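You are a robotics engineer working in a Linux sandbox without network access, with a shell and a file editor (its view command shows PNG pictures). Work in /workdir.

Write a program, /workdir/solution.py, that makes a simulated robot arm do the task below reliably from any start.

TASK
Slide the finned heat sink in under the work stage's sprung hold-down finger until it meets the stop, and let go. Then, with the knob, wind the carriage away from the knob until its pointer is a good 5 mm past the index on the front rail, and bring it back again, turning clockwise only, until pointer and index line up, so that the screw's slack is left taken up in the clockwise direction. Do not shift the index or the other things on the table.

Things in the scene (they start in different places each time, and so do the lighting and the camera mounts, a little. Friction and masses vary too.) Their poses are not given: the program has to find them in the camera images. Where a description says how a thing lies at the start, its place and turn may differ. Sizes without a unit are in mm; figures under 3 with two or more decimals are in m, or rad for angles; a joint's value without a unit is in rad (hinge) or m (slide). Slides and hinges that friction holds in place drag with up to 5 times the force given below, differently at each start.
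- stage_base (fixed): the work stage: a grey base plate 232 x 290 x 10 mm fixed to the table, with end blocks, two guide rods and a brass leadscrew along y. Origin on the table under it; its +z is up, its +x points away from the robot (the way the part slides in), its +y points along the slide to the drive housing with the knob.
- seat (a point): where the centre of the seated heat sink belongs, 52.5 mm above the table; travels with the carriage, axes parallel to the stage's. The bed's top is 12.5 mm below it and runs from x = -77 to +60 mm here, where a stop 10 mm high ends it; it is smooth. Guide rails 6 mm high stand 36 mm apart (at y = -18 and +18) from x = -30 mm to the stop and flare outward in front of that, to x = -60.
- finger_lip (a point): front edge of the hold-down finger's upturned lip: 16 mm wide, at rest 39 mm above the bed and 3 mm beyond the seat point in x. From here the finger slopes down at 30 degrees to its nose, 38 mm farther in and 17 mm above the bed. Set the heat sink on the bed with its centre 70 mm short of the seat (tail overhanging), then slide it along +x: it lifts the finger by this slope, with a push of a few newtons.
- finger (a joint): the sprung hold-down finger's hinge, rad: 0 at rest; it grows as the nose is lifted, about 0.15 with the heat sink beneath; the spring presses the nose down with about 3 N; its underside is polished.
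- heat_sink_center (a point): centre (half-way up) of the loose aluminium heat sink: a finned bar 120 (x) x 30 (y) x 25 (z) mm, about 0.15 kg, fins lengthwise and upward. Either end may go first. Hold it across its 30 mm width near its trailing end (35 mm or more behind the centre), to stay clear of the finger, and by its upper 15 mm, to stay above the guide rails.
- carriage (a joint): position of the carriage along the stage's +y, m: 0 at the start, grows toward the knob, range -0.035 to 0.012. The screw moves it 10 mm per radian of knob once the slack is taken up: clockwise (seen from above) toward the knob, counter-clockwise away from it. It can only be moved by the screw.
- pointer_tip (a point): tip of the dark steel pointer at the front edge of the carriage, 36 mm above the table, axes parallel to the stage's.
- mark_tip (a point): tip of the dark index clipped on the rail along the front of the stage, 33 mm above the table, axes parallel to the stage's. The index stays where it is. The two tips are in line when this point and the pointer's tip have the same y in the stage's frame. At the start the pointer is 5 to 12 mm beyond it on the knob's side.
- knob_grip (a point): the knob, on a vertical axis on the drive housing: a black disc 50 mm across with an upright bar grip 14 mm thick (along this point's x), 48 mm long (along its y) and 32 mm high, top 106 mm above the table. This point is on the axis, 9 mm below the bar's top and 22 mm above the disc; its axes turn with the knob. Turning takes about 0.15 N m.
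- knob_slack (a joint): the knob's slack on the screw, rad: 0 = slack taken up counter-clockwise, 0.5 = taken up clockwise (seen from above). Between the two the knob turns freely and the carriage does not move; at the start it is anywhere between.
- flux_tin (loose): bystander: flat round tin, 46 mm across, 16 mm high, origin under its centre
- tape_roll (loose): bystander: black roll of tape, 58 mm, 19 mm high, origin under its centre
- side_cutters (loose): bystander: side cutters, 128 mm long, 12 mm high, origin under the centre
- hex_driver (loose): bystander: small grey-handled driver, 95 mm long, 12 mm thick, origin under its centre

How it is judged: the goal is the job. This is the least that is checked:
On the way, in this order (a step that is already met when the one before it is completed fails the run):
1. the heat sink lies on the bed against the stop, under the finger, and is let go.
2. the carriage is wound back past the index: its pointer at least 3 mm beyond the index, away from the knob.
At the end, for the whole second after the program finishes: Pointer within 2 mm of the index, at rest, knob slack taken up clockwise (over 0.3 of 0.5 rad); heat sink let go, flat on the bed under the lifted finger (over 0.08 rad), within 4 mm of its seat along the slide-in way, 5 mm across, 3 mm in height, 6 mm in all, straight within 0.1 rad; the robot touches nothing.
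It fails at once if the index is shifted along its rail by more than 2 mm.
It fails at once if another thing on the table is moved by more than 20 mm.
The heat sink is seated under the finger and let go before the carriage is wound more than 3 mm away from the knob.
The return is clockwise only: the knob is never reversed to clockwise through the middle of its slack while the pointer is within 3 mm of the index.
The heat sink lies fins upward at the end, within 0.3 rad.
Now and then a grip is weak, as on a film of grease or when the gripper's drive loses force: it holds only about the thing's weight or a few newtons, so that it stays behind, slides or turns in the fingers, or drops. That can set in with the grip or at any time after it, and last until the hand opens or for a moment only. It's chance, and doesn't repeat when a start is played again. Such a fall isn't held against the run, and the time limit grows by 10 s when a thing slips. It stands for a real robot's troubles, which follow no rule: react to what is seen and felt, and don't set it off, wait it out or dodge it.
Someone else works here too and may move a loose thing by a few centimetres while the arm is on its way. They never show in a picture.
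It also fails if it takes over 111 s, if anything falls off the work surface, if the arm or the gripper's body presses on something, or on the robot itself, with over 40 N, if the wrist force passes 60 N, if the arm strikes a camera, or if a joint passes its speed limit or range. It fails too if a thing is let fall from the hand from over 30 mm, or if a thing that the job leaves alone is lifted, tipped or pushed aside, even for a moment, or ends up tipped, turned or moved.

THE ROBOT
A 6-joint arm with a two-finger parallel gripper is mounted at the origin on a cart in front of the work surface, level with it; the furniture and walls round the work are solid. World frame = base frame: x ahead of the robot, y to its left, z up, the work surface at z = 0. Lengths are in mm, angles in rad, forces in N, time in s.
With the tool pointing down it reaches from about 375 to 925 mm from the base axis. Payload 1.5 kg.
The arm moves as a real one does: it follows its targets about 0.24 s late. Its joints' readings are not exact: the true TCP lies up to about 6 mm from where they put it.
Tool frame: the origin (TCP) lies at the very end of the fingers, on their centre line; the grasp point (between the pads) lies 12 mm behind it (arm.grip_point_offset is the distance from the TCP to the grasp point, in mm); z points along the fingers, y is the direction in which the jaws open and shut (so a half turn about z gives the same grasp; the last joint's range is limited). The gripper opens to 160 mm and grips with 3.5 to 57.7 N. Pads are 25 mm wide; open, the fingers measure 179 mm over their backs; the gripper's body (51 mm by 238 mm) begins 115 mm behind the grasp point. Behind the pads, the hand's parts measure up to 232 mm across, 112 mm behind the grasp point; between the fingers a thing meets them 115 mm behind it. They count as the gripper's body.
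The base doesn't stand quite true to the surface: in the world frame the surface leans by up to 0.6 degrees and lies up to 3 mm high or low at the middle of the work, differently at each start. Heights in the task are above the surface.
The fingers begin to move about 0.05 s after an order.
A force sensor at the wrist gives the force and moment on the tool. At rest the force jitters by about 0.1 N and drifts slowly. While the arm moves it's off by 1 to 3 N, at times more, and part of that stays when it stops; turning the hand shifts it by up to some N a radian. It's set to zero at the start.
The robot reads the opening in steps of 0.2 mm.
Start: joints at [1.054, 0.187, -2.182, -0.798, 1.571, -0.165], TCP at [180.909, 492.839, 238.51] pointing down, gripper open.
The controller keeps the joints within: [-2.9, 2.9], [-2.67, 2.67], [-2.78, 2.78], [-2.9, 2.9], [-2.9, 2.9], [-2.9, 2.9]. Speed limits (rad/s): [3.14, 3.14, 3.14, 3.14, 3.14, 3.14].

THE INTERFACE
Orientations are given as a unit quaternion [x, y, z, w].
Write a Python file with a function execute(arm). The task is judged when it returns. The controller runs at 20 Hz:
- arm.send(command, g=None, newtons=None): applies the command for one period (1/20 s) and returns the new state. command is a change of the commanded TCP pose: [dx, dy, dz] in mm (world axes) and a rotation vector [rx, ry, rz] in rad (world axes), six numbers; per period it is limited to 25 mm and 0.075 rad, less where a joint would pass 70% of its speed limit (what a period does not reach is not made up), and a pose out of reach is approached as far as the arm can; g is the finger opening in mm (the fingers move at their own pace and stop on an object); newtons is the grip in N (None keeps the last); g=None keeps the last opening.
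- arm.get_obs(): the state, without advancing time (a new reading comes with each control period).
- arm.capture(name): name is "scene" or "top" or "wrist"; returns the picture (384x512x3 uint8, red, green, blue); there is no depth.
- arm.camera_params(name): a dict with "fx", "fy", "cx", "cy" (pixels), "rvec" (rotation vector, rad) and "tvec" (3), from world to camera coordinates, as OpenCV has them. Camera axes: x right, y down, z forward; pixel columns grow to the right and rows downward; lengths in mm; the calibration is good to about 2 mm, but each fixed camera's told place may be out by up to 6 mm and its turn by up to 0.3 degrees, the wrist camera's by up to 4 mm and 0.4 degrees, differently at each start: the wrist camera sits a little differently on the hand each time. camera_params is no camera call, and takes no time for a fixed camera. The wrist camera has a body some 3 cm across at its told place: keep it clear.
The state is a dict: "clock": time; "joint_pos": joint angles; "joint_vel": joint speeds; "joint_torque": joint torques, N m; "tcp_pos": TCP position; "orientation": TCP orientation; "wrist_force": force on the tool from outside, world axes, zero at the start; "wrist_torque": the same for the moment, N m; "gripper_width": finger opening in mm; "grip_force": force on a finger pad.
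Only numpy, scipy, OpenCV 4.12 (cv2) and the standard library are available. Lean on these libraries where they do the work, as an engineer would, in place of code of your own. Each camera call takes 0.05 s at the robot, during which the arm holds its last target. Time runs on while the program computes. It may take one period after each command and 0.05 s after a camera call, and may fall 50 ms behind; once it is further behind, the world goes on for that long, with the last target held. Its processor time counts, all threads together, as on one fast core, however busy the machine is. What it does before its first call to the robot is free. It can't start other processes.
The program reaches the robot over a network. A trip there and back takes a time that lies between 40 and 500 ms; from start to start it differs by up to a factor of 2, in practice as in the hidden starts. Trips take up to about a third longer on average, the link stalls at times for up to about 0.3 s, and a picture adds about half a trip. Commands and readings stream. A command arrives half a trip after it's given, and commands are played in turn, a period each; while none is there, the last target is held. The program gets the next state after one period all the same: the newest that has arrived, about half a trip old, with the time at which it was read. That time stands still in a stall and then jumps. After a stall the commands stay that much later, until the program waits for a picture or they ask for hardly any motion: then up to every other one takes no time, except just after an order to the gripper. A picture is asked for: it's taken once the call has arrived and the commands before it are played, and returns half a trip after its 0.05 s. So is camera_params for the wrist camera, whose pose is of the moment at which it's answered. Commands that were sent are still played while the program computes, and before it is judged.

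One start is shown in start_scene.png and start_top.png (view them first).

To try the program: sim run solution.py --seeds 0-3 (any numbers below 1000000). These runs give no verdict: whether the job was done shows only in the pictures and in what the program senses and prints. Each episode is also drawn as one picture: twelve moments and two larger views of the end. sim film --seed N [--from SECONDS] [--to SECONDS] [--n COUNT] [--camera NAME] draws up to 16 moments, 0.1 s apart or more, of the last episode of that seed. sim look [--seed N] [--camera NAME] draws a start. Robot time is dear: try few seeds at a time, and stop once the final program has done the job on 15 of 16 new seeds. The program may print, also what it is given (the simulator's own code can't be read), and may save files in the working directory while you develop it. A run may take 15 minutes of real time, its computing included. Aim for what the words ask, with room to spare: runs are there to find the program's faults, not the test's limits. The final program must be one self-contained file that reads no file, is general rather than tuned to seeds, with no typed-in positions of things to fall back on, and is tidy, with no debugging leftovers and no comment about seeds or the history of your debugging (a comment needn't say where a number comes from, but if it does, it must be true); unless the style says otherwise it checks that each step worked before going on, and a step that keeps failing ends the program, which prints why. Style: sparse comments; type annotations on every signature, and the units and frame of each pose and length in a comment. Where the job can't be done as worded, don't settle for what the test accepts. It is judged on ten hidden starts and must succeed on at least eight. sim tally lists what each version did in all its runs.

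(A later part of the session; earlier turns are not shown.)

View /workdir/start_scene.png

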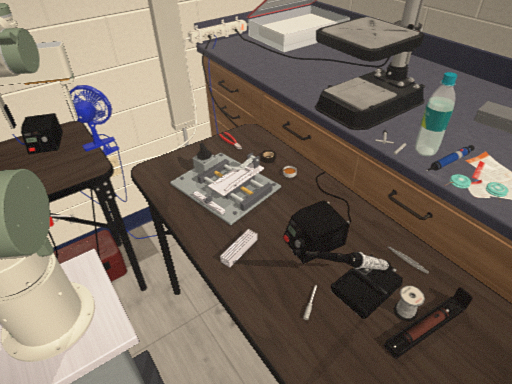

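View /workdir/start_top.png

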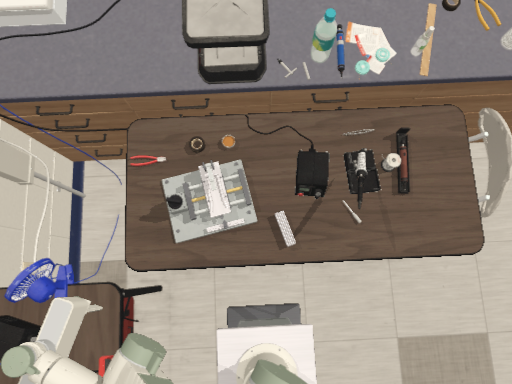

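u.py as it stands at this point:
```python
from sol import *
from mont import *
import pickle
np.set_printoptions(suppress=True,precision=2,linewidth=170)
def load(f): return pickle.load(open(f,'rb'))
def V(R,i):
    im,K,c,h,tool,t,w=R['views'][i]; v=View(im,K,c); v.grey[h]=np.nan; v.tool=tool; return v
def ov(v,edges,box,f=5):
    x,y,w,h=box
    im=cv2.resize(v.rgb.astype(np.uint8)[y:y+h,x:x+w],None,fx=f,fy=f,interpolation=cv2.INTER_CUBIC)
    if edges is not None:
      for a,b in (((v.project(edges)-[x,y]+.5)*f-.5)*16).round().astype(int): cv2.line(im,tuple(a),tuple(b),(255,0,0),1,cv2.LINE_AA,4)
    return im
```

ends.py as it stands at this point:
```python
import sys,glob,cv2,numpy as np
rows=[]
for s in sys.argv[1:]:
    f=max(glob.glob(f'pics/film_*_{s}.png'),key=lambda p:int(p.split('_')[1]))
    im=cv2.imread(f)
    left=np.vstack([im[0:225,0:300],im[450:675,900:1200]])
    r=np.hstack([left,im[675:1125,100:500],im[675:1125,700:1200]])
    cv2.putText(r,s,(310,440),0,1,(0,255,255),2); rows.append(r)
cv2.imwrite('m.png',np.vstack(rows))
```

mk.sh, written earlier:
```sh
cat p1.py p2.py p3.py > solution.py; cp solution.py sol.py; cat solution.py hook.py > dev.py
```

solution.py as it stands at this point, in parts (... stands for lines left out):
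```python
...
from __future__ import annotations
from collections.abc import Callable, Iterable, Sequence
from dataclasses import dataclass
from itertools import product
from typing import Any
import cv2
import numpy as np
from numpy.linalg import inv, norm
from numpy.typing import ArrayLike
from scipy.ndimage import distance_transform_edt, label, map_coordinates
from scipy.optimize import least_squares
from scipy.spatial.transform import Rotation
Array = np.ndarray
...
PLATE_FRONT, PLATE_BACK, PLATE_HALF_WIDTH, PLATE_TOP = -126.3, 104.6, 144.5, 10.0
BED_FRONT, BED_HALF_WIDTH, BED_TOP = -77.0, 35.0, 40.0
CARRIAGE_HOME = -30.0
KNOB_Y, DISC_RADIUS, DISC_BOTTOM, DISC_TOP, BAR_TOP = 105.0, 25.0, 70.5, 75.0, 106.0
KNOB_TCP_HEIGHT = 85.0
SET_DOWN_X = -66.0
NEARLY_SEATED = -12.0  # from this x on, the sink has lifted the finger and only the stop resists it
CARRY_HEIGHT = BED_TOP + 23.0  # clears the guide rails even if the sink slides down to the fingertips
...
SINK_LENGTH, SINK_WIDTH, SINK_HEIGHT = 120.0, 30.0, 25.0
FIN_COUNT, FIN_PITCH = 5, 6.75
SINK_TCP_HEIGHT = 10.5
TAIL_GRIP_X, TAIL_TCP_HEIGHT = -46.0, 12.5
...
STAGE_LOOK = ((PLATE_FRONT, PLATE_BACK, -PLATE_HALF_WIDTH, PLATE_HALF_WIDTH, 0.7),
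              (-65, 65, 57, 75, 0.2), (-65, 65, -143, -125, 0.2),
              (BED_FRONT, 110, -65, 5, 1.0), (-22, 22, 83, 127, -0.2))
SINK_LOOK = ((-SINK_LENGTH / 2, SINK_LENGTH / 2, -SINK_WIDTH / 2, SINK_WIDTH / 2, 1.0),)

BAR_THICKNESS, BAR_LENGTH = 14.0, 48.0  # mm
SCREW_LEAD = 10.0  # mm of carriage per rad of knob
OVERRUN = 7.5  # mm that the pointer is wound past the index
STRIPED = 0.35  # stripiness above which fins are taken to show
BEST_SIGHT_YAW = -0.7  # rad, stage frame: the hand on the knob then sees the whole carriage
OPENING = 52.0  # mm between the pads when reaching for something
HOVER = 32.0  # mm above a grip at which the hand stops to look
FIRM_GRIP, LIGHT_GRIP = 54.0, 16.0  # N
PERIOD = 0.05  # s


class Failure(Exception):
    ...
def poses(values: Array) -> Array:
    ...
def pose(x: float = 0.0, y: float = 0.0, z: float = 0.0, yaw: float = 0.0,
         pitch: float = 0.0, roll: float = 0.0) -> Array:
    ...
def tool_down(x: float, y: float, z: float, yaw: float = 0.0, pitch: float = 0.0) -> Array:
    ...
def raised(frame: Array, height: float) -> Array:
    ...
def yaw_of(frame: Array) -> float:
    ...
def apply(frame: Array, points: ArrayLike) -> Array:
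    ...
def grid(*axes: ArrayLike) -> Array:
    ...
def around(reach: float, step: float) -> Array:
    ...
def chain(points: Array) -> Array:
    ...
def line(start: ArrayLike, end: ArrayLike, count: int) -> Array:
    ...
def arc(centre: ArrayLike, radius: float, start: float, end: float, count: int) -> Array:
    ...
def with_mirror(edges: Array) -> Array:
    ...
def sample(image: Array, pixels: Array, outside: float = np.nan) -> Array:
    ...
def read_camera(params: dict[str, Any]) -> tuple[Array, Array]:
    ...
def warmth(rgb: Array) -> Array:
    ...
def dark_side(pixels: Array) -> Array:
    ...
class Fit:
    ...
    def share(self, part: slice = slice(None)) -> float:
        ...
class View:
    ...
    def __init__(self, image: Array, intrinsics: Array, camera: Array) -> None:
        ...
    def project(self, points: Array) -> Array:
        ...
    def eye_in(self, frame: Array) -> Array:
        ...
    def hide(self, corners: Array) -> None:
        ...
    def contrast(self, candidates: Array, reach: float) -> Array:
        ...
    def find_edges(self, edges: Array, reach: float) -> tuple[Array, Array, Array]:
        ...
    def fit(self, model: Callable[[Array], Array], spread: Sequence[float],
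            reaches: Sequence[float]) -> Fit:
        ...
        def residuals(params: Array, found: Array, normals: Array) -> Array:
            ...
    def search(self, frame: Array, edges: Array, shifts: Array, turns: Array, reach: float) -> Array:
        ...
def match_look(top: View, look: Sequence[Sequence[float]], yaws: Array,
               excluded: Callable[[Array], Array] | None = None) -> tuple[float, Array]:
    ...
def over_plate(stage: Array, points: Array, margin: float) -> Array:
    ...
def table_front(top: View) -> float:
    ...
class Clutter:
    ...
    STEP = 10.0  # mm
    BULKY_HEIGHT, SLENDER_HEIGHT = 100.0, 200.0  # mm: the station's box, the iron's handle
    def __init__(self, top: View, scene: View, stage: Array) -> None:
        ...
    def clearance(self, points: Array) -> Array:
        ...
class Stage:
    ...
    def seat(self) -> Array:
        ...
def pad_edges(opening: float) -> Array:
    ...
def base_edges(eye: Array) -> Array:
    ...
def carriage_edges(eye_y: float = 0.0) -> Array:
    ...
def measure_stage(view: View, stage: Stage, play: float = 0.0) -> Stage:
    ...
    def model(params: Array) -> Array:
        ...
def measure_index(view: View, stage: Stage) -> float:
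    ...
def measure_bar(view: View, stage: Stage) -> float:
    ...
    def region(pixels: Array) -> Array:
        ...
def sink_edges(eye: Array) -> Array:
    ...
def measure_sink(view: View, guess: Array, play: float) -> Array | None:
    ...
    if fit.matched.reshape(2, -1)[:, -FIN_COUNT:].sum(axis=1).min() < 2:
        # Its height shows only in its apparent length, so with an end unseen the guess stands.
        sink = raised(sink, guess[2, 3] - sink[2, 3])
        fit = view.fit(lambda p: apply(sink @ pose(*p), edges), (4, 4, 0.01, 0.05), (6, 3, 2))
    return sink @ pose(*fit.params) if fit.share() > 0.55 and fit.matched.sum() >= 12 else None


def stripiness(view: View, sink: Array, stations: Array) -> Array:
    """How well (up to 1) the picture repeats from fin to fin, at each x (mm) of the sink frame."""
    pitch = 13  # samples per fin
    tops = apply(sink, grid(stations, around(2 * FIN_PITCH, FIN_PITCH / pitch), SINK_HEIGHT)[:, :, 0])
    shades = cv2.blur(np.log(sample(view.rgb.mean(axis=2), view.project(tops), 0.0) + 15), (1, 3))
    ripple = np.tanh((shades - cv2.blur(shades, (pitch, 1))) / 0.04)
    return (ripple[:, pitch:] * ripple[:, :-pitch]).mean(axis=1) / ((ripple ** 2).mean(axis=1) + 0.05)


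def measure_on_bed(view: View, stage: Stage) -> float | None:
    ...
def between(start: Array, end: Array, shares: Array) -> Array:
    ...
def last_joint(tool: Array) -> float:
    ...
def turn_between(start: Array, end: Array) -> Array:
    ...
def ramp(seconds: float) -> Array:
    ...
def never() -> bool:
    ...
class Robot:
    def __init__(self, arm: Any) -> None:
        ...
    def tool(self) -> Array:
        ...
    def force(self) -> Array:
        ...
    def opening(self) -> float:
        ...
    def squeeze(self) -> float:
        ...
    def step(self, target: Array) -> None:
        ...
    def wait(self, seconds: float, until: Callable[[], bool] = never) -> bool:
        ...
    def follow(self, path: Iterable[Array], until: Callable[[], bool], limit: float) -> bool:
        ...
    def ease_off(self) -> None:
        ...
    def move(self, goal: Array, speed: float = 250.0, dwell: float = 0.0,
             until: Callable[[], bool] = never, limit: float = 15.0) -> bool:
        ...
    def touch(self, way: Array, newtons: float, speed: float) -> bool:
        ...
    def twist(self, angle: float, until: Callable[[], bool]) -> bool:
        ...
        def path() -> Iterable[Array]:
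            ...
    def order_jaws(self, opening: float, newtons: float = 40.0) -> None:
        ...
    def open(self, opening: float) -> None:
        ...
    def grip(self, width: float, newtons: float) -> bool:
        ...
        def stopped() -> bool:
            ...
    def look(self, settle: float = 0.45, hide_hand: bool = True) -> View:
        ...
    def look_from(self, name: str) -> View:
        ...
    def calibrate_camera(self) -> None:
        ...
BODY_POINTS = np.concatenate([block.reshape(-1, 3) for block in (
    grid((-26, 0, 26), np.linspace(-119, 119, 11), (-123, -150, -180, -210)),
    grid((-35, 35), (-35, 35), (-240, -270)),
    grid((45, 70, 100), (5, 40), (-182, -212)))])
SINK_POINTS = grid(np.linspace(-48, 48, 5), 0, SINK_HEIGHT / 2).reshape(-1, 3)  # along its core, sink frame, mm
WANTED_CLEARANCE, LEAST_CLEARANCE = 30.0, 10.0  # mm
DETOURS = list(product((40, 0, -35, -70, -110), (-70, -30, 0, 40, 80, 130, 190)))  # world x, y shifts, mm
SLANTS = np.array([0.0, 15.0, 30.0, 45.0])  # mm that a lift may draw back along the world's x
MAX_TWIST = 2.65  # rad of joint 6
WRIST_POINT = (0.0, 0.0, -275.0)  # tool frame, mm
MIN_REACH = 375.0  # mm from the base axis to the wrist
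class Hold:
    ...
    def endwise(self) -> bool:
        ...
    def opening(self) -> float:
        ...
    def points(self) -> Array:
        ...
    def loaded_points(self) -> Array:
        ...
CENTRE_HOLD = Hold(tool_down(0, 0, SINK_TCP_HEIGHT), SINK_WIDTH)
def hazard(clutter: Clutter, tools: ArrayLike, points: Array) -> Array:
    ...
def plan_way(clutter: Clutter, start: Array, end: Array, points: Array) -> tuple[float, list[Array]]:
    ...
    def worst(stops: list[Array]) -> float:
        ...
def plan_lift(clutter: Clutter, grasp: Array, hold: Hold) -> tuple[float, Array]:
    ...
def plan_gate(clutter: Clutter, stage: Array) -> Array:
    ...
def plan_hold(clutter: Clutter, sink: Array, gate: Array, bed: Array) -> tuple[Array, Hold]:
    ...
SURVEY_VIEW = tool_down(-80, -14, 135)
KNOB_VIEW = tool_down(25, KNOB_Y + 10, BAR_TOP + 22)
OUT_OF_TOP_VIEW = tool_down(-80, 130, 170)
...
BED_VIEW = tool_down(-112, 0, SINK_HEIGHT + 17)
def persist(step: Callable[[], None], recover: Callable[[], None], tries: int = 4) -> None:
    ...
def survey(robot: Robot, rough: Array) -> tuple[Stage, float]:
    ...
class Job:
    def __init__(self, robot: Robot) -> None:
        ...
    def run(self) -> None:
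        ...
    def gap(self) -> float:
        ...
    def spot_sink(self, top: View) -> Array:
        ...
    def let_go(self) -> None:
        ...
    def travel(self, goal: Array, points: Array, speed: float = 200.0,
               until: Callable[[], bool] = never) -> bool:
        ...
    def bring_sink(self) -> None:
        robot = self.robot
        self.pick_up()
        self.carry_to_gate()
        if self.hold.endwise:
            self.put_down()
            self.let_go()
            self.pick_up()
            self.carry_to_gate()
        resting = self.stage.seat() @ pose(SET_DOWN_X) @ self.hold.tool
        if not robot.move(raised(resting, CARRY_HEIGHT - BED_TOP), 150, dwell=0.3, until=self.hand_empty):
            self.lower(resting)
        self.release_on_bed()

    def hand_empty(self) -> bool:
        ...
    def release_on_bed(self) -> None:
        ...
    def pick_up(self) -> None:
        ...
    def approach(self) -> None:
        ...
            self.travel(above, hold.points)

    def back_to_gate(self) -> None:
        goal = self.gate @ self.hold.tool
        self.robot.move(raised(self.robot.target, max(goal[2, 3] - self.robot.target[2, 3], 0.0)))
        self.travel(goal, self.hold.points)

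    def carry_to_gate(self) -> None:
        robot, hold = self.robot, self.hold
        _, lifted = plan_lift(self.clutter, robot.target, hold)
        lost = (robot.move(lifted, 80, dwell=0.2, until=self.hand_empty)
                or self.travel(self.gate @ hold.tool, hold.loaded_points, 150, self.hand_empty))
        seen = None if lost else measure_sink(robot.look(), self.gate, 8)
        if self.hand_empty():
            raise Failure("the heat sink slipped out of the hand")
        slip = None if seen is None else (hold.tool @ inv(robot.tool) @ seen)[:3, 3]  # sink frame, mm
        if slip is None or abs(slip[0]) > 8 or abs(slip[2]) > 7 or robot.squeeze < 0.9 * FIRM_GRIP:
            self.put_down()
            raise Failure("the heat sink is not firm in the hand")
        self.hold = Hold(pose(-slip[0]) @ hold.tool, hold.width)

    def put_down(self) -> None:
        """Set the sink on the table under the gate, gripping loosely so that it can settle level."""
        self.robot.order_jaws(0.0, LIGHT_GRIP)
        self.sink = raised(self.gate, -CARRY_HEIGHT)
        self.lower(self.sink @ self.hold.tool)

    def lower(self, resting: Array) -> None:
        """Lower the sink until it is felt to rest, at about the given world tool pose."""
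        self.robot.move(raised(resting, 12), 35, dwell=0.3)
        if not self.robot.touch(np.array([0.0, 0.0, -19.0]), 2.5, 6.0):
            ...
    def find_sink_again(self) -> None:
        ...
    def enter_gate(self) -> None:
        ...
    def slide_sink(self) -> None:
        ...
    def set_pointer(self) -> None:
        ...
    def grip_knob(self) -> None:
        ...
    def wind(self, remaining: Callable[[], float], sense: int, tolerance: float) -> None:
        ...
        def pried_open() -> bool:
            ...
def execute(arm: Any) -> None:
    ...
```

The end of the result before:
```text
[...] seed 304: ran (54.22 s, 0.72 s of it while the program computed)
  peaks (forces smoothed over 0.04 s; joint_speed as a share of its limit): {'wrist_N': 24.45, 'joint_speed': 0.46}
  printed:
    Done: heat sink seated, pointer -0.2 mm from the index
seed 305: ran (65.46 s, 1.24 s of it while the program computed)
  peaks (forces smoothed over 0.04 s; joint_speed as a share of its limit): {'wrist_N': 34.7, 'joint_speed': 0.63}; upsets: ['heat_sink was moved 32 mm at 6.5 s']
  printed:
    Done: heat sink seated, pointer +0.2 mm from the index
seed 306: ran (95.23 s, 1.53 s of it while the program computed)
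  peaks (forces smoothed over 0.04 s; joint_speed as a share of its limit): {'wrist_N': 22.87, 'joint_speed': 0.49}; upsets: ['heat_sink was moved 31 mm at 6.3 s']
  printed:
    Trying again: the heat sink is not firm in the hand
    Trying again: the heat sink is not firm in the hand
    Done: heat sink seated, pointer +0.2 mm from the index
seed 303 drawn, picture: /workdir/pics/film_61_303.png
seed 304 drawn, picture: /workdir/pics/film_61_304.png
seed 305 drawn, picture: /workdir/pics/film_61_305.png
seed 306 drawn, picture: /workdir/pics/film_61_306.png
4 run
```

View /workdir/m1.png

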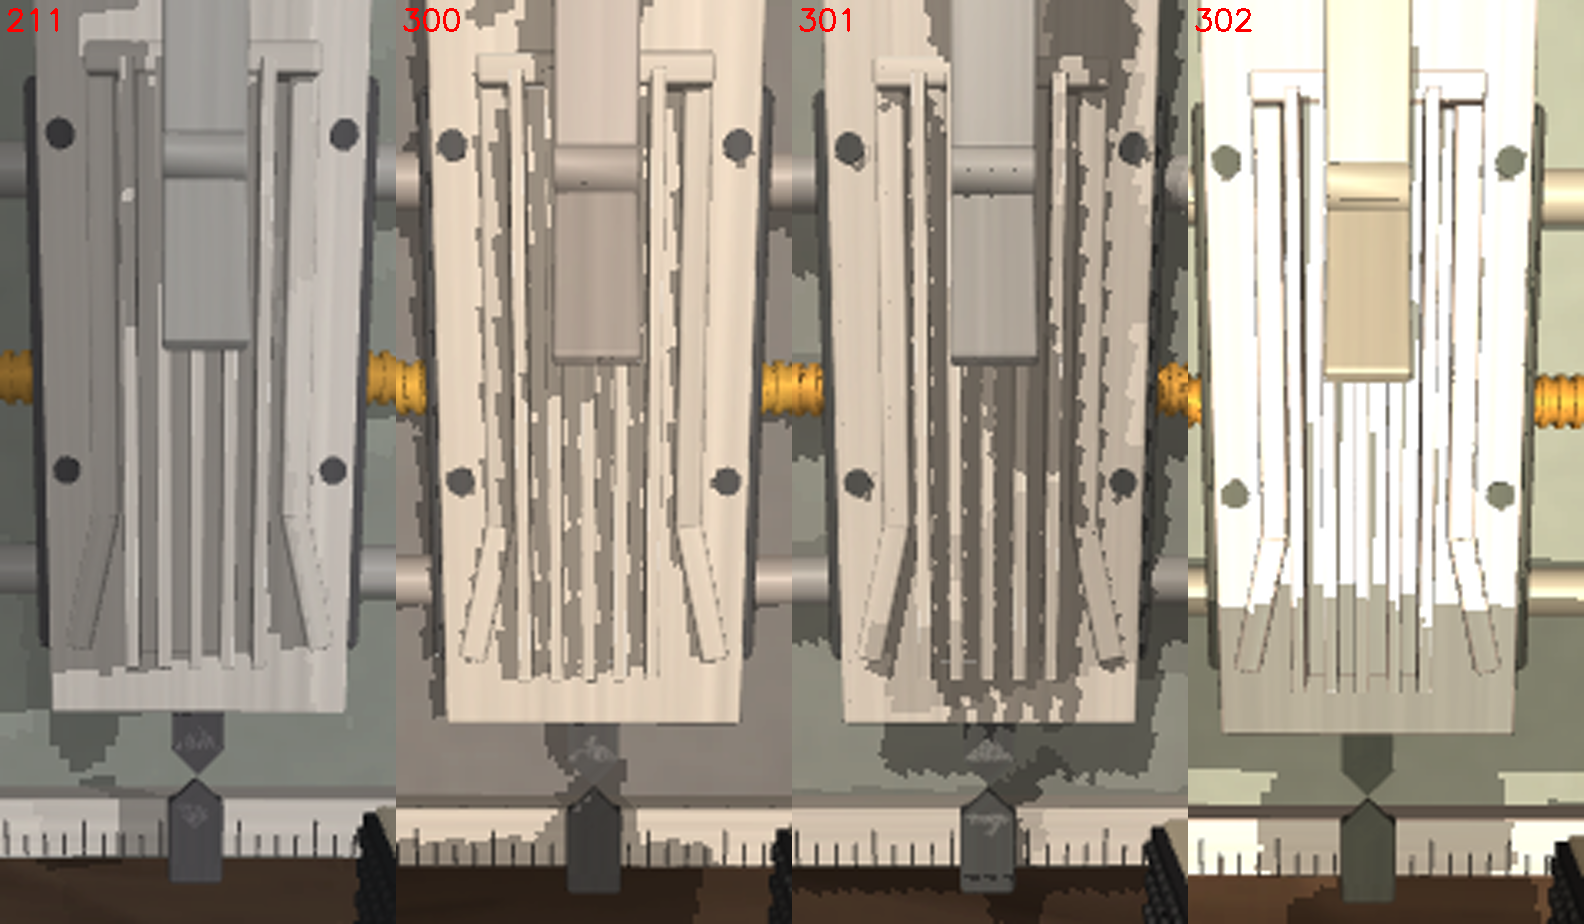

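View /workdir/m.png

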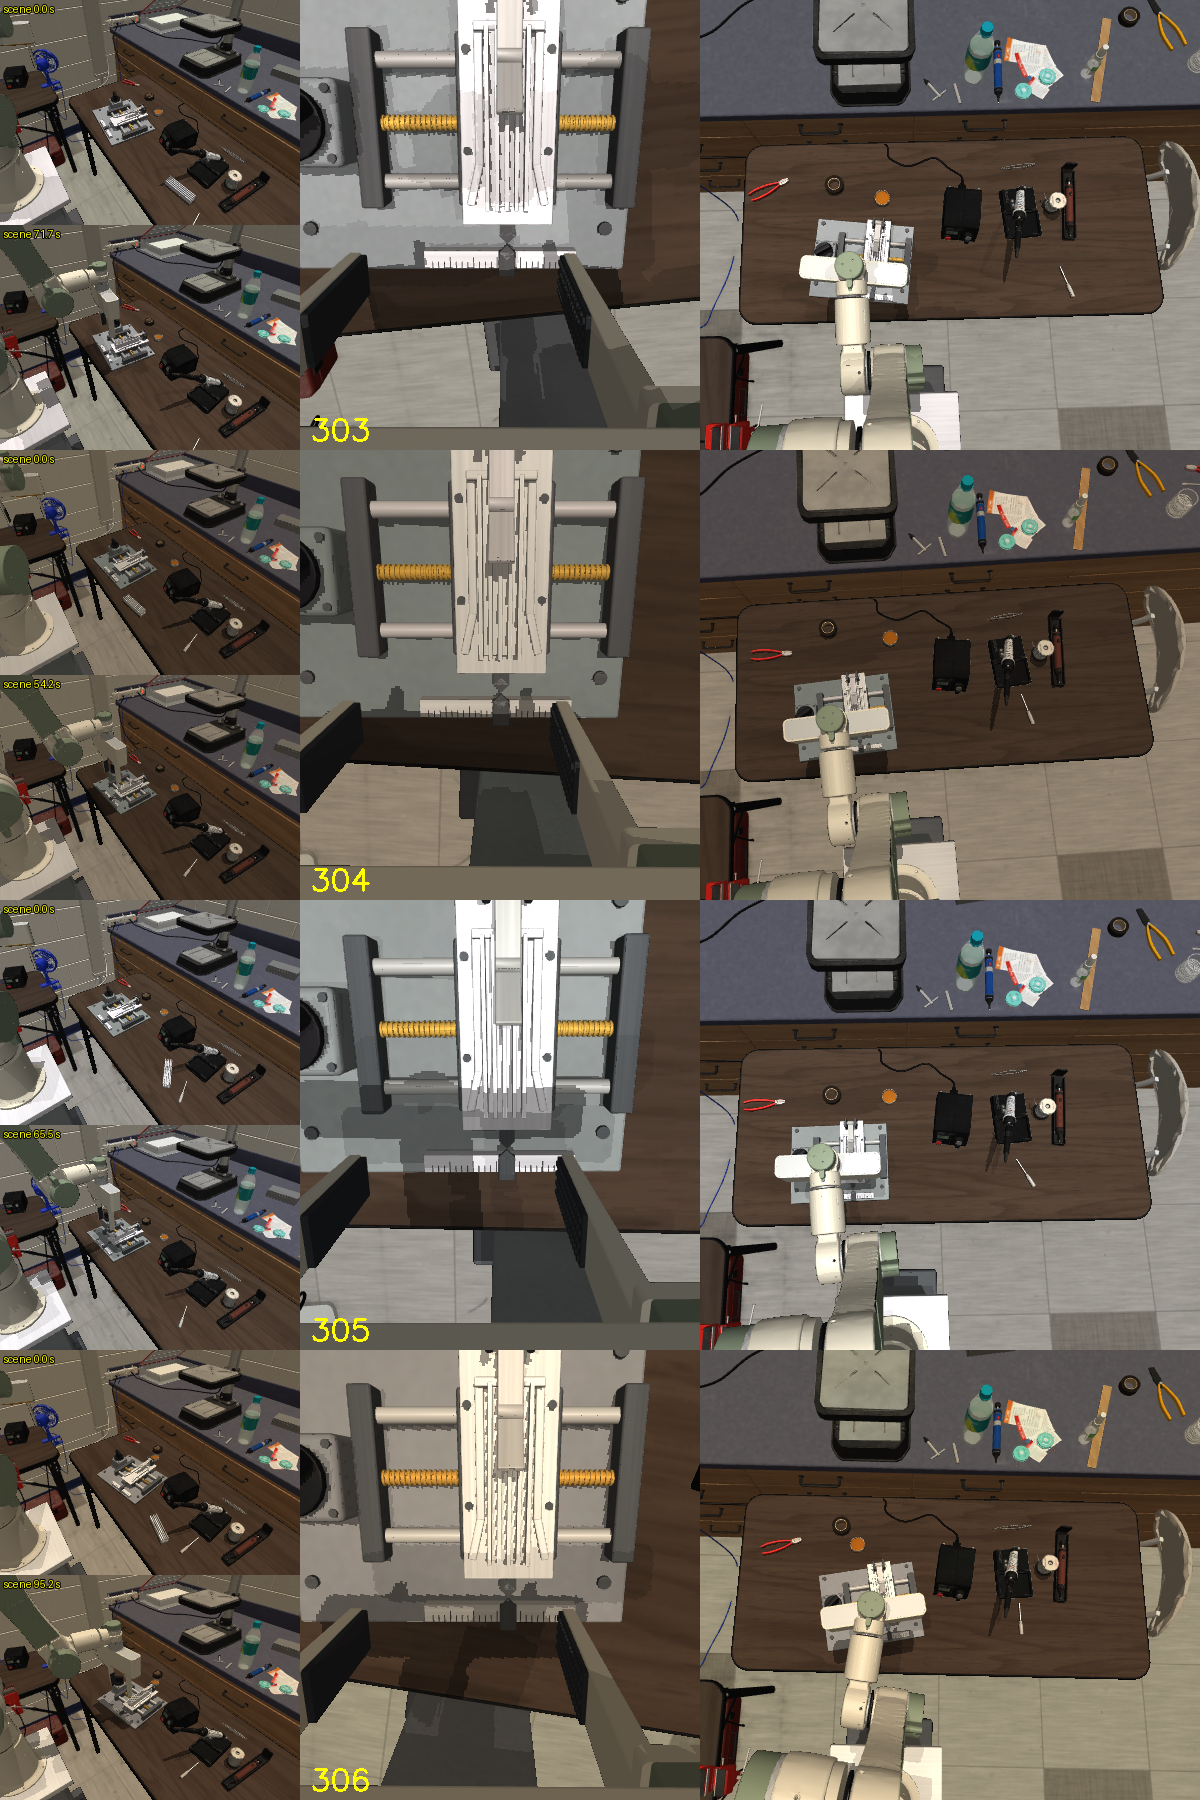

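```bash
cd /workdir && grep -h upsets out*.txt | sed 's/.*upsets/upsets/' | sort | uniq | head; cp dev.py peek.py && cat >> peek.py <<'E'
def _run(s):
    s.enter_gate(); _R['gate']=s.gate; persist(s.bring_sink,s.find_sink_again,2)
Job.run=_run
_pd=Job.put_down
def _p(s): mark('squeeze',s.robot.squeeze); _pd(s)
Job.put_down=_p
E
sim run peek.py --seeds 306
```

```text
upsets: ['heat_sink was moved 18 mm at 7.2 s']
upsets: ['heat_sink was moved 18 mm at 7.3 s']
upsets: ['heat_sink was moved 26 mm at 6.2 s']
upsets: ['heat_sink was moved 27 mm at 6.2 s']
upsets: ['heat_sink was moved 29 mm at 6.6 s']
seed 306: ran (43.78 s, 1.25 s of it while the program computed)
  peaks (forces smoothed over 0.04 s; joint_speed as a share of its limit): {'wrist_N': 19.37, 'joint_speed': 0.47}; upsets: ['heat_sink was moved 31 mm at 6.3 s']
  printed:
    5.1 #3 measure_stage [ 0.12 -1.07  2.45] -30.0 | F [-0.2 -0.3 -0.1] w 160.0
    5.1 #3 measure_stage [ 0.02 -0.03  0.01] -29.95 | F [-0.2 -0.3 -0.1] w 160.0
    5.1 #3 measure_index -41.95 | F [-0.2 -0.3 -0.1] w 160.0
    5.1 #3 gate -121.0 iron [ 2.  0.  0. 23.] 84 | F [-0.2 -0.3 -0.1] w 160.0
    6.5 #3 plan_hold 30.0 15.0 0.15 1.32 30.01 | F [ 0.4 -0.1 -0. ] w 52.3
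    10.9 #4 measure_sink [ 440.94 -283.82    1.76] [-19.16  27.15   1.76] 0.64 | F [-0.1 -0.2 -0. ] w 52.0
    10.9 #4 plan_hold 30.0 15.0 0.3 1.31 26.61 | F [-0.1 -0.2 -0. ] w 52.0
    12.3 #5 measure_sink [ 440.15 -283.41    2.51] [0.2  0.88 0.74] 0.7 | F [ 0.   0.1 -0.1] w 52.0
    18.0 #6 measure_sink None | F [ 0.1 -0.2 -2.4] w 29.5
    18.0 #6 squeeze 53.96 | F [ 0.1 -0.2 -2.4] w 29.5
    22.0 #6 touch True 8.78 | F [-1.   0.7  5. ] w 30.0
    Trying again: the heat sink is not firm in the hand
    28.3 #7 plan_hold 30.0 0.0 -0.0 0.24 29.98 | F [ 0.7 -0.4  1.1] w 52.0
    29.7 #8 measure_sink [ 480.08 -154.54    2.28] [0.42 1.4  2.28] 0.75 | F [ 0.1 -0.2 -0.3] w 52.0
    30.9 #9 measure_sink [ 480.26 -154.12    2.82] [0.26 0.38 0.54] 0.78 | F [ 0.3 -0.3 -0.3] w 52.0
    35.5 #10 measure_sink [ 478.26 -152.29   63.56] [-0.05  0.31 -0.  ] 0.72 | F [ 0.2 -0.2 -1.9] w 29.8
    39.9 #10 touch True 9.55 | F [-0.7 -0.3  2.5] w 29.8
    42.3 #11 measure_stage [-0.24  0.64  0.08] -29.8 | F [ 0.3 -0.3 -0.2] w 52.0
    42.3 #11 measure_on_bed -65.0  | F [ 0.3 -0.3 -0.2] w 52.0
    Done: heat sink seated, pointer +12.1 mm from the index
    d/r2576.pk
    weak [(18.4, 15.6)]
seed 306 drawn, picture: /workdir/pics/film_62_306.png
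1 run
```

```bash
cd /workdir && cat > t11.py <<'E'
from u import *
R=load('d/r2576.pk'); ims=[]
fits=[]; _f=View.fit
def fit(s,m,*a): r=_f(s,m,*a); fits.append((r,m(r.params))); return r
View.fit=fit
for i in (6,10):
    v=V(R,i); print(measure_sink(v,R['gate'],8))
    r,e=fits[-1]; print(i,r.params,r.share(),r.matched.sum(),r.visible.sum())
    B=(130,0,260,384); im=ov(v,None,B,2); im0=im.copy(); im[cv2.resize(np.isnan(v.grey)[:,130:390].astype(np.uint8),None,fx=2,fy=2)>0]//=2
    for (a,b),vis,m in zip((((v.project(e)-B[:2]+.5)*2-.5)*16).round().astype(int),r.visible,r.matched):
        cv2.line(im,tuple(a),tuple(b),(0,255,0) if m else (255,0,0) if vis else (0,0,255),1,cv2.LINE_AA,4)
    ims.append(np.hstack([im0,im]))
cv2.imwrite('m.png',np.vstack(ims)[...,::-1])
E
python3 t11.py
```

View /workdir/m.png

```text
None
6 [ 0.28  1.02 -0.   -0.01] 0.5625 9 16
[[   0.98   -0.19    0.    478.26]
 [   0.19    0.98   -0.01 -152.29]
 [   0.      0.01    1.     63.56]
 [   0.      0.      0.      1.  ]]
10 [-0.05  0.31 -0.    0.01] 0.8333333333333334 15 18
```

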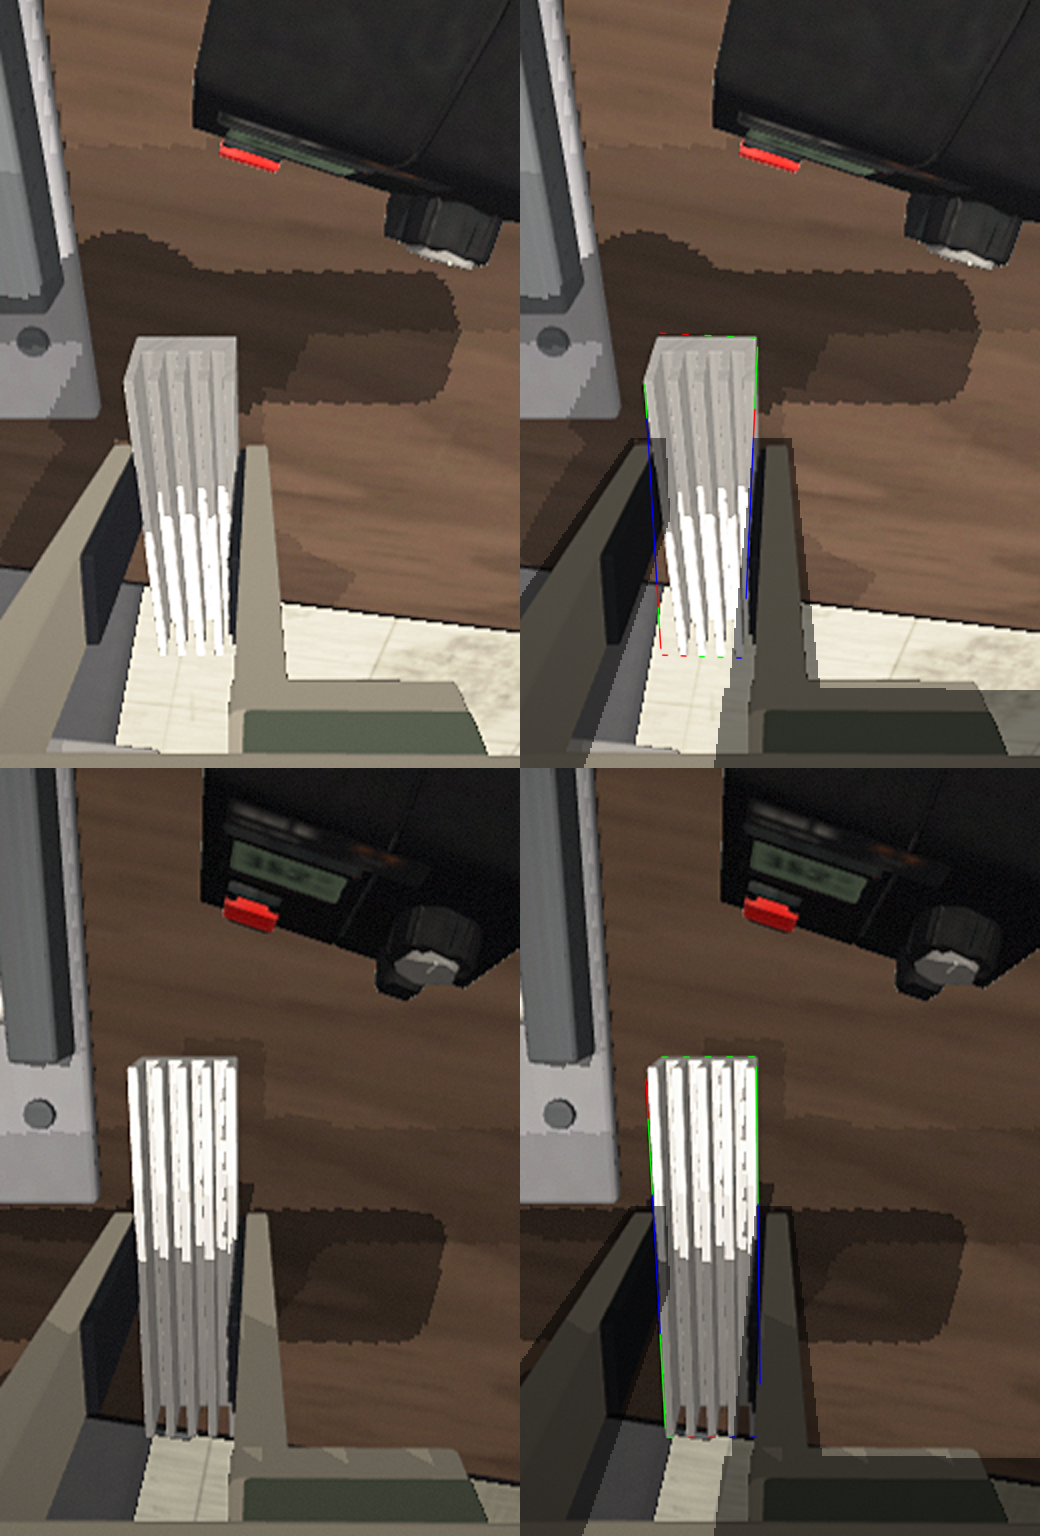

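```bash
cd /workdir && cp solution.py v19.py && cat > t12.py <<'E'
from u import *
import glob,v19
def held(view,guess):
    edges=sink_edges(view.eye_in(guess))
    sink=view.search(guess,edges,grid(around(12,1),around(2,1),around(10,2)),np.zeros(1),1.5)
    fit=view.fit(lambda p:apply(sink@pose(*p),edges),(4,4,6),(3,2))
    if fit.matched.reshape(2,-1)[:,-FIN_COUNT:].sum(axis=1).min()<2:
        sink=raised(sink,guess[2,3]-sink[2,3]); fit=view.fit(lambda p:apply(sink@pose(*p),edges),(4,4,.01),(6,3,2))
    return sink@pose(*fit.params),fit
def held2(view,guess):
    edges=sink_edges(view.eye_in(guess))
    px=view.project(edges); out=sample(view.grey,px.mean(1)+8*dark_side(px))
    keep=~(out>1.6*np.nanmedian(view.grey)+20); edges=edges[keep]
    sink=view.search(guess,edges,grid(around(12,1),around(2,1),around(10,2)),np.zeros(1),1.5)
    fit=view.fit(lambda p:apply(sink@pose(*p),edges),(4,4,6),(3,2))
    return sink@pose(*fit.params),fit
def ok(s,g): d=(inv(g)@s)[:3,3]; return abs(d[0])<8 and abs(d[2])<7
rng=np.random.default_rng(0)
for f in sorted(glob.glob('d/r*.pk')):
    R=load(f)
    if len(R['views'])<10: continue
    s,rough=match_look(V(R,0),STAGE_LOOK,around(.6,.06)); v=V(R,3)
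    e=np.concatenate([base_edges(v.eye_in(rough)),carriage_edges()+[0,-30,0]])
    st=measure_stage(v,Stage(v.search(rough,e,grid(around(30,3),around(30,3),0),around(.06,.03),4))).frame
    for i in range(4,len(R['views'])):
        if not 27<R['views'][i][6]<33: continue
        v=V(R,i); t=inv(st)@v.tool
        c=[st@pose(t[0,3]-x,t[1,3],63) for x in around(45,15)]
        g=c[np.argmax([v.contrast(apply(k,sink_edges(v.eye_in(k))+grid(around(3,1),around(1,1),0).reshape(-1,1,1,3)),1.5).max() for k in c])]
        J=[g@pose(*rng.uniform(-1,1,4)*[2,.7,2,.004]) for _ in range(10)]
        B=[g@pose(z=10),g@pose(x=12),g@pose(x=-12),g@pose(pitch=.2),g@pose(pitch=-.2),g@pose(pitch=.35),g@pose(pitch=-.35)]
        old=lambda k:(lambda s:s is not None and ok(s,k))(v19.measure_sink(v,k,8))
        row='%s %d p%+.2f old %d %s'%(f,i,-np.arcsin(t[2,0]),sum(map(old,J)),''.join('X' if old(k) else '.' for k in B))
        for h in (held,held2):
            new=lambda k:(lambda s,r:r.share()>.55 and r.matched.sum()>=8 and ok(s,k))(*h(v,k))
            s,r=h(v,g); row+=' | %d %s %s %d/%d'%(sum(map(new,J)),''.join('X' if new(k) else '.' for k in B),(inv(g)@s)[:3,3].round(1),r.matched.sum(),r.visible.sum())
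        print(row)
E
python3 t12.py
```

```text
d/r1278.pk 6 p-0.00 old 10 ....... | 10 ...X... [-0.1  0.2 -0.1] 15/17 | 10 ...X... [-0.1  0.2 -0.1] 15/17
d/r1890.pk 8 p+0.00 old 10 ....... | 10 ...X... [-0.1  0.7 -2.4] 15/18 | 10 ...X... [-0.1  0.7 -2.4] 15/18
d/r2576.pk 6 p+0.30 old 6 ....... | 10 ....... [-0.4  0.3 -1.4] 12/16 | 10 ....... [-0.4  0.3 -1.4] 12/16
d/r2576.pk 10 p+0.00 old 10 ....X.. | 10 X...... [-0.   0.1 -0. ] 16/18 | 10 ...X... [-0.3  0.4 -1.2] 15/17
d/r3359.pk 6 p+0.15 old 10 X...X.. | 10 X..X... [-2.3  0.6 -3.9] 15/15 | 10 X...... [-2.3  0.6 -3.9] 15/15
d/r4600.pk 7 p-0.26 old 10 ...X... | 0 ....... [-1.1  4.3  0. ] 4/15 | 0 ....... [  0.7   5.  -10.5] 6/16
d/r4600.pk 8 p-0.25 old 10 ...X.X. | 10 ...X.X. [-0.1 -0.  -0.5] 12/15 | 10 ...X.X. [-0.1 -0.  -0.5] 12/15
d/r4600.pk 9 p-0.25 old 6 .X..X.. | 6 X...... [ 0.  -0.2 -0. ] 9/15 | 1 X...... [ -5.2   2.1 -11.3] 11/16
d/r4777.pk 6 p-0.30 old 10 ...XXX. | 10 ....XX. [-0.4  0.1 -1.6] 13/16 | 10 ....XX. [-0.4  0.1 -1.6] 13/16
d/r5177.pk 6 p-0.15 old 10 ...X.XX | 10 ...X.XX [ 0.1 -0.1 -0.2] 21/21 | 10 ...X.XX [ 0.1 -0.1 -0.2] 21/21
d/r5615.pk 6 p+0.00 old 10 ...XX.. | 10 ...X... [ 0.1 -0.   0. ] 14/18 | 10 ...X... [ 0.1 -0.   0. ] 14/18
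d/r6738.pk 8 p-0.00 old 10 ....X.. | 10 ....... [-0.1  0.1  0.3] 19/19 | 10 ....... [-0.1  0.1  0.3] 19/19
d/r682.pk 11 p-0.14 old 10 ...XX.. | 10 ...X... [-1.3  0.2  2. ] 13/16 | 10 ...X... [-1.3  0.2  2. ] 13/16
d/r7156.pk 6 p+0.00 old 10 ....... | 10 ...X... [-0.6  1.9 -0.9] 15/18 | 10 ....... [-0.6  1.9 -0.9] 15/18
d/r8535.pk 6 p+0.00 old 10 ....... | 10 ....... [-0.6  0.1 -1. ] 18/18 | 10 ...X... [-0.6  0.1 -1. ] 18/18
d/r8816.pk 6 p+0.25 old 10 ....X.. | 10 ....... [-0.2  0.1  0.3] 17/17 | 10 ....... [-0.2  0.1  0.3] 17/17
d/r8852.pk 6 p+0.00 old 10 ...X... | 10 ...X... [ 0.5  0.1 -0.3] 14/18 | 10 ...X... [ 0.5  0.1 -0.3] 14/18
d/r9437.pk 6 p+0.15 old 10 ....XX. | 10 ...XX.. [-0.2  0.2 -0.3] 16/23 | 10 ...X..X [-0.2  0.2 -0.3] 16/23
d/r9924.pk 6 p-0.15 old 10 ...XX.. | 10 ...XX.. [-0.1  0.1 -1.3] 13/17 | 10 ...XX.. [-0.1  0.1 -1.3] 13/17
```

```bash
cd /workdir && python3 - <<'E'
s=open('t12.py').read()
a=s.index('def held2'); b=s.index('rng=')
s=s[:a]+'''def held2(view,guess):
    edges=sink_edges(view.eye_in(guess))
    slips=grid(around(12,1.5),around(1,1),around(12,3),0,around(.4,.08),0).reshape(-1,6)
    frames=guess@poses(slips)
    sc=view.contrast(edges@frames[:,None,:3,:3].transpose(0,1,3,2)+frames[:,None,None,:3,3],1.5)
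    sink=frames[np.argmax(sc-.003*(abs(slips[:,2])+60*abs(slips[:,4])))]
    edges=sink_edges(view.eye_in(sink))
    fit=view.fit(lambda p:apply(sink@pose(*p[:3],pitch=p[3]),edges),(4,2,3,.05),(3,2))
    return sink@pose(*fit.params[:3],pitch=fit.params[3]),fit
def ok(s,g): d=(inv(g)@s); return abs(d[0,3])<8 and abs(d[2,3])<7 and abs(d[2,3])+60*abs(d[2,0])<11
'''+s[b:]
s=s.replace("(held,held2)","(held2,)").replace("(inv(g)@s)[:3,3].round(1)","np.r_[(inv(g)@s)[:3,3],60*(inv(g)@s)[2,0]].round(1)")
open('t13.py','w').write(s)
E
time python3 t13.py
```

```text
d/r1278.pk 6 p-0.00 old 10 ....... | 10 ....... [-0.4  0.8 -1.4 -1.9] 14/17
d/r1890.pk 8 p+0.00 old 10 ....... | 10 ....... [-0.1  0.7 -2.2  0.3] 15/18
d/r2576.pk 6 p+0.30 old 6 ....... | 10 ....... [ 0.   0.3 -1.   0.2] 12/16
d/r2576.pk 10 p+0.00 old 10 ....X.. | 10 ....... [-0.4  0.5 -1.6 -1.1] 16/17
d/r3359.pk 6 p+0.15 old 10 X...X.. | 10 X...... [-2.1  0.6 -3.6  0.1] 15/15
d/r4600.pk 7 p-0.26 old 10 ...X... | 0 ....... [ 3.8 -0.6 -9.4 18.1] 5/18
d/r4600.pk 8 p-0.25 old 10 ...X.X. | 10 ....... [-0.2  0.  -0.6 -0.2] 12/15
d/r4600.pk 9 p-0.25 old 6 .X..X.. | 5 ....X.. [-0.6  0.9  2.9 11.8] 9/16
d/r4777.pk 6 p-0.30 old 10 ...XXX. | 10 ....... [-0.5  0.1 -1.9 -0.8] 13/16
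d/r5177.pk 6 p-0.15 old 10 ...X.XX | 10 ...X..X [-0.2  0.  -0.8 -2.3] 21/21
d/r5615.pk 6 p+0.00 old 10 ...XX.. | 10 ....... [-0.3  0.6 -1.6 -2.4] 15/17
d/r6738.pk 8 p-0.00 old 10 ....X.. | 10 ....... [-0.2  0.1 -0.2 -0.7] 18/18
d/r682.pk 11 p-0.14 old 10 ...XX.. | 10 ...X... [-1.1  0.1  2.3  0.3] 13/16
d/r7156.pk 6 p+0.00 old 10 ....... | 10 ....... [-0.7  2.  -1.3 -0.7] 15/18
d/r8535.pk 6 p+0.00 old 10 ....... | 10 ....... [-0.7  0.2 -1.2 -0.3] 18/18
d/r8816.pk 6 p+0.25 old 10 ....X.. | 10 ....... [-0.5  0.1 -0.  -0.3] 17/17
d/r8852.pk 6 p+0.00 old 10 ...X... | 10 ....... [ 0.   1.  -2.4 -3.5] 15/17
d/r9437.pk 6 p+0.15 old 10 ....XX. | 10 ....... [-0.3  1.1 -2.  -2.8] 20/23
d/r9924.pk 6 p-0.15 old 10 ...XX.. | 10 ....... [-1.   0.9 -3.6 -2.6] 15/17

real	0m31.448s
user	1m35.206s
sys	0m1.063s
```

```bash
cd /workdir && python3 - <<'E'
s=open('p1.py').read()
s=s.replace('''def stripiness(''','''def measure_slip(view: View, expected: Array) -> Array | None:
    """How the held sink has left its expected world pose: x, y, z (sink frame, mm) and pitch; None if unseen."""
    slips = grid(around(12, 1.5), around(1, 1), around(12, 3), 0, around(0.4, 0.08), 0).reshape(-1, 6)
    frames, edges = (expected @ poses(slips))[:, None], sink_edges(view.eye_in(expected))
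    scores = view.contrast(edges @ frames[..., :3, :3].swapaxes(2, 3) + frames[..., None, :3, 3], 1.5)
    sags = abs(slips[:, 2]) + SINK_LENGTH / 2 * abs(slips[:, 4])
    slip = slips[np.argmax(scores - 0.003 * sags)]
    sink = expected @ pose(*slip)
    edges = sink_edges(view.eye_in(sink))
    fit = view.fit(lambda p: apply(sink @ pose(*p[:3], pitch=p[3]), edges), (4, 2, 3, 0.05), (3, 2))
    return slip[[0, 1, 2, 4]] + fit.params if fit.share() > 0.55 and fit.matched.sum() >= 8 else None


def stripiness(''')
s=s.replace('''BEST_SIGHT_YAW =''','''MAX_SLIP = (8.0, 4.0, 7.0, 0.12)  # x, y, z (sink frame, mm) and pitch (rad) of a sink still fit to carry
BEST_SIGHT_YAW =''')
open('p1.py','w').write(s)
s=open('p3.py').read()
a=s.index('    def carry_to_gate'); b=s.index('    def put_down')
s=s[:a]+'''    def carry_to_gate(self) -> None:
        robot, hold = self.robot, self.hold
        _, lifted = plan_lift(self.clutter, robot.target, hold)
        if (robot.move(lifted, 80, dwell=0.2, until=self.hand_empty)
                or self.travel(self.gate @ hold.tool, hold.loaded_points, 150, self.hand_empty)
                or robot.wait(0.45, self.hand_empty)):
            raise Failure("the heat sink slipped out of the hand")

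    def check_hold(self) -> None:
        """Allow for a small slip of the carried sink; after a larger one, put it down."""
        robot, hold = self.robot, self.hold
        view = robot.look(0.0)
        slip = measure_slip(view, robot.tool @ inv(hold.tool))
        if slip is None or (abs(slip) > MAX_SLIP).any() or robot.squeeze < 0.9 * FIRM_GRIP:
            self.put_down()
            raise Failure("the heat sink is not firm in the hand")
        self.hold = Hold(pose(-slip[0]) @ hold.tool, hold.width)

'''+s[b:]
s=s.replace('''            self.carry_to_gate()
        resting =''','''            self.carry_to_gate()
        self.check_hold()
        resting =''')
open('p3.py','w').write(s)
E
sh mk.sh; awk 'length>120' solution.py; diff v19.py solution.py | grep -c .; sim run solution.py --seeds 306,400-402 && python3 ends.py 306 400 401 402
```

View /workdir/m.png

```text
undefined set() unused {'Sequence', 'Iterable', 'annotations', 'Callable', 'Any', 'ArrayLike', 'execute', 'Array'}
38
seed 306: ran (60.59 s, 0.82 s of it while the program computed)
  peaks (forces smoothed over 0.04 s; joint_speed as a share of its limit): {'wrist_N': 23.18, 'joint_speed': 0.55}; upsets: ['heat_sink was moved 31 mm at 6.3 s']
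  printed:
    Done: heat sink seated, pointer +0.0 mm from the index
seed 400: ran (59.38 s, 0.78 s of it while the program computed)
  peaks (forces smoothed over 0.04 s; joint_speed as a share of its limit): {'wrist_N': 27.25, 'joint_speed': 0.46}
  printed:
    Done: heat sink seated, pointer +0.0 mm from the index
seed 401: ran (66.28 s, 0.97 s of it while the program computed)
  peaks (forces smoothed over 0.04 s; joint_speed as a share of its limit): {'wrist_N': 45.01, 'joint_speed': 0.65}; upsets: ['heat_sink was moved 19 mm at 9.2 s']
  printed:
    Done: heat sink seated, pointer +0.2 mm from the index
seed 402: ran (48.61 s, 1.45 s of it while the program computed)
  peaks (forces smoothed over 0.04 s; joint_speed as a share of its limit): {'wrist_N': 36.05, 'joint_speed': 0.66}; upsets: ['heat_sink was moved 20 mm at 6.8 s']
  printed:
    Trying again: the heat sink is not firm in the hand
    Trying again: the hand met a force of 20 N
    Stopped: the top camera does not show the heat sink on the table
seed 306 drawn, picture: /workdir/pics/film_66_306.png
seed 400 drawn, picture: /workdir/pics/film_66_400.png
seed 401 drawn, picture: /workdir/pics/film_66_401.png
seed 402 drawn, picture: /workdir/pics/film_66_402.png
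4 run
```

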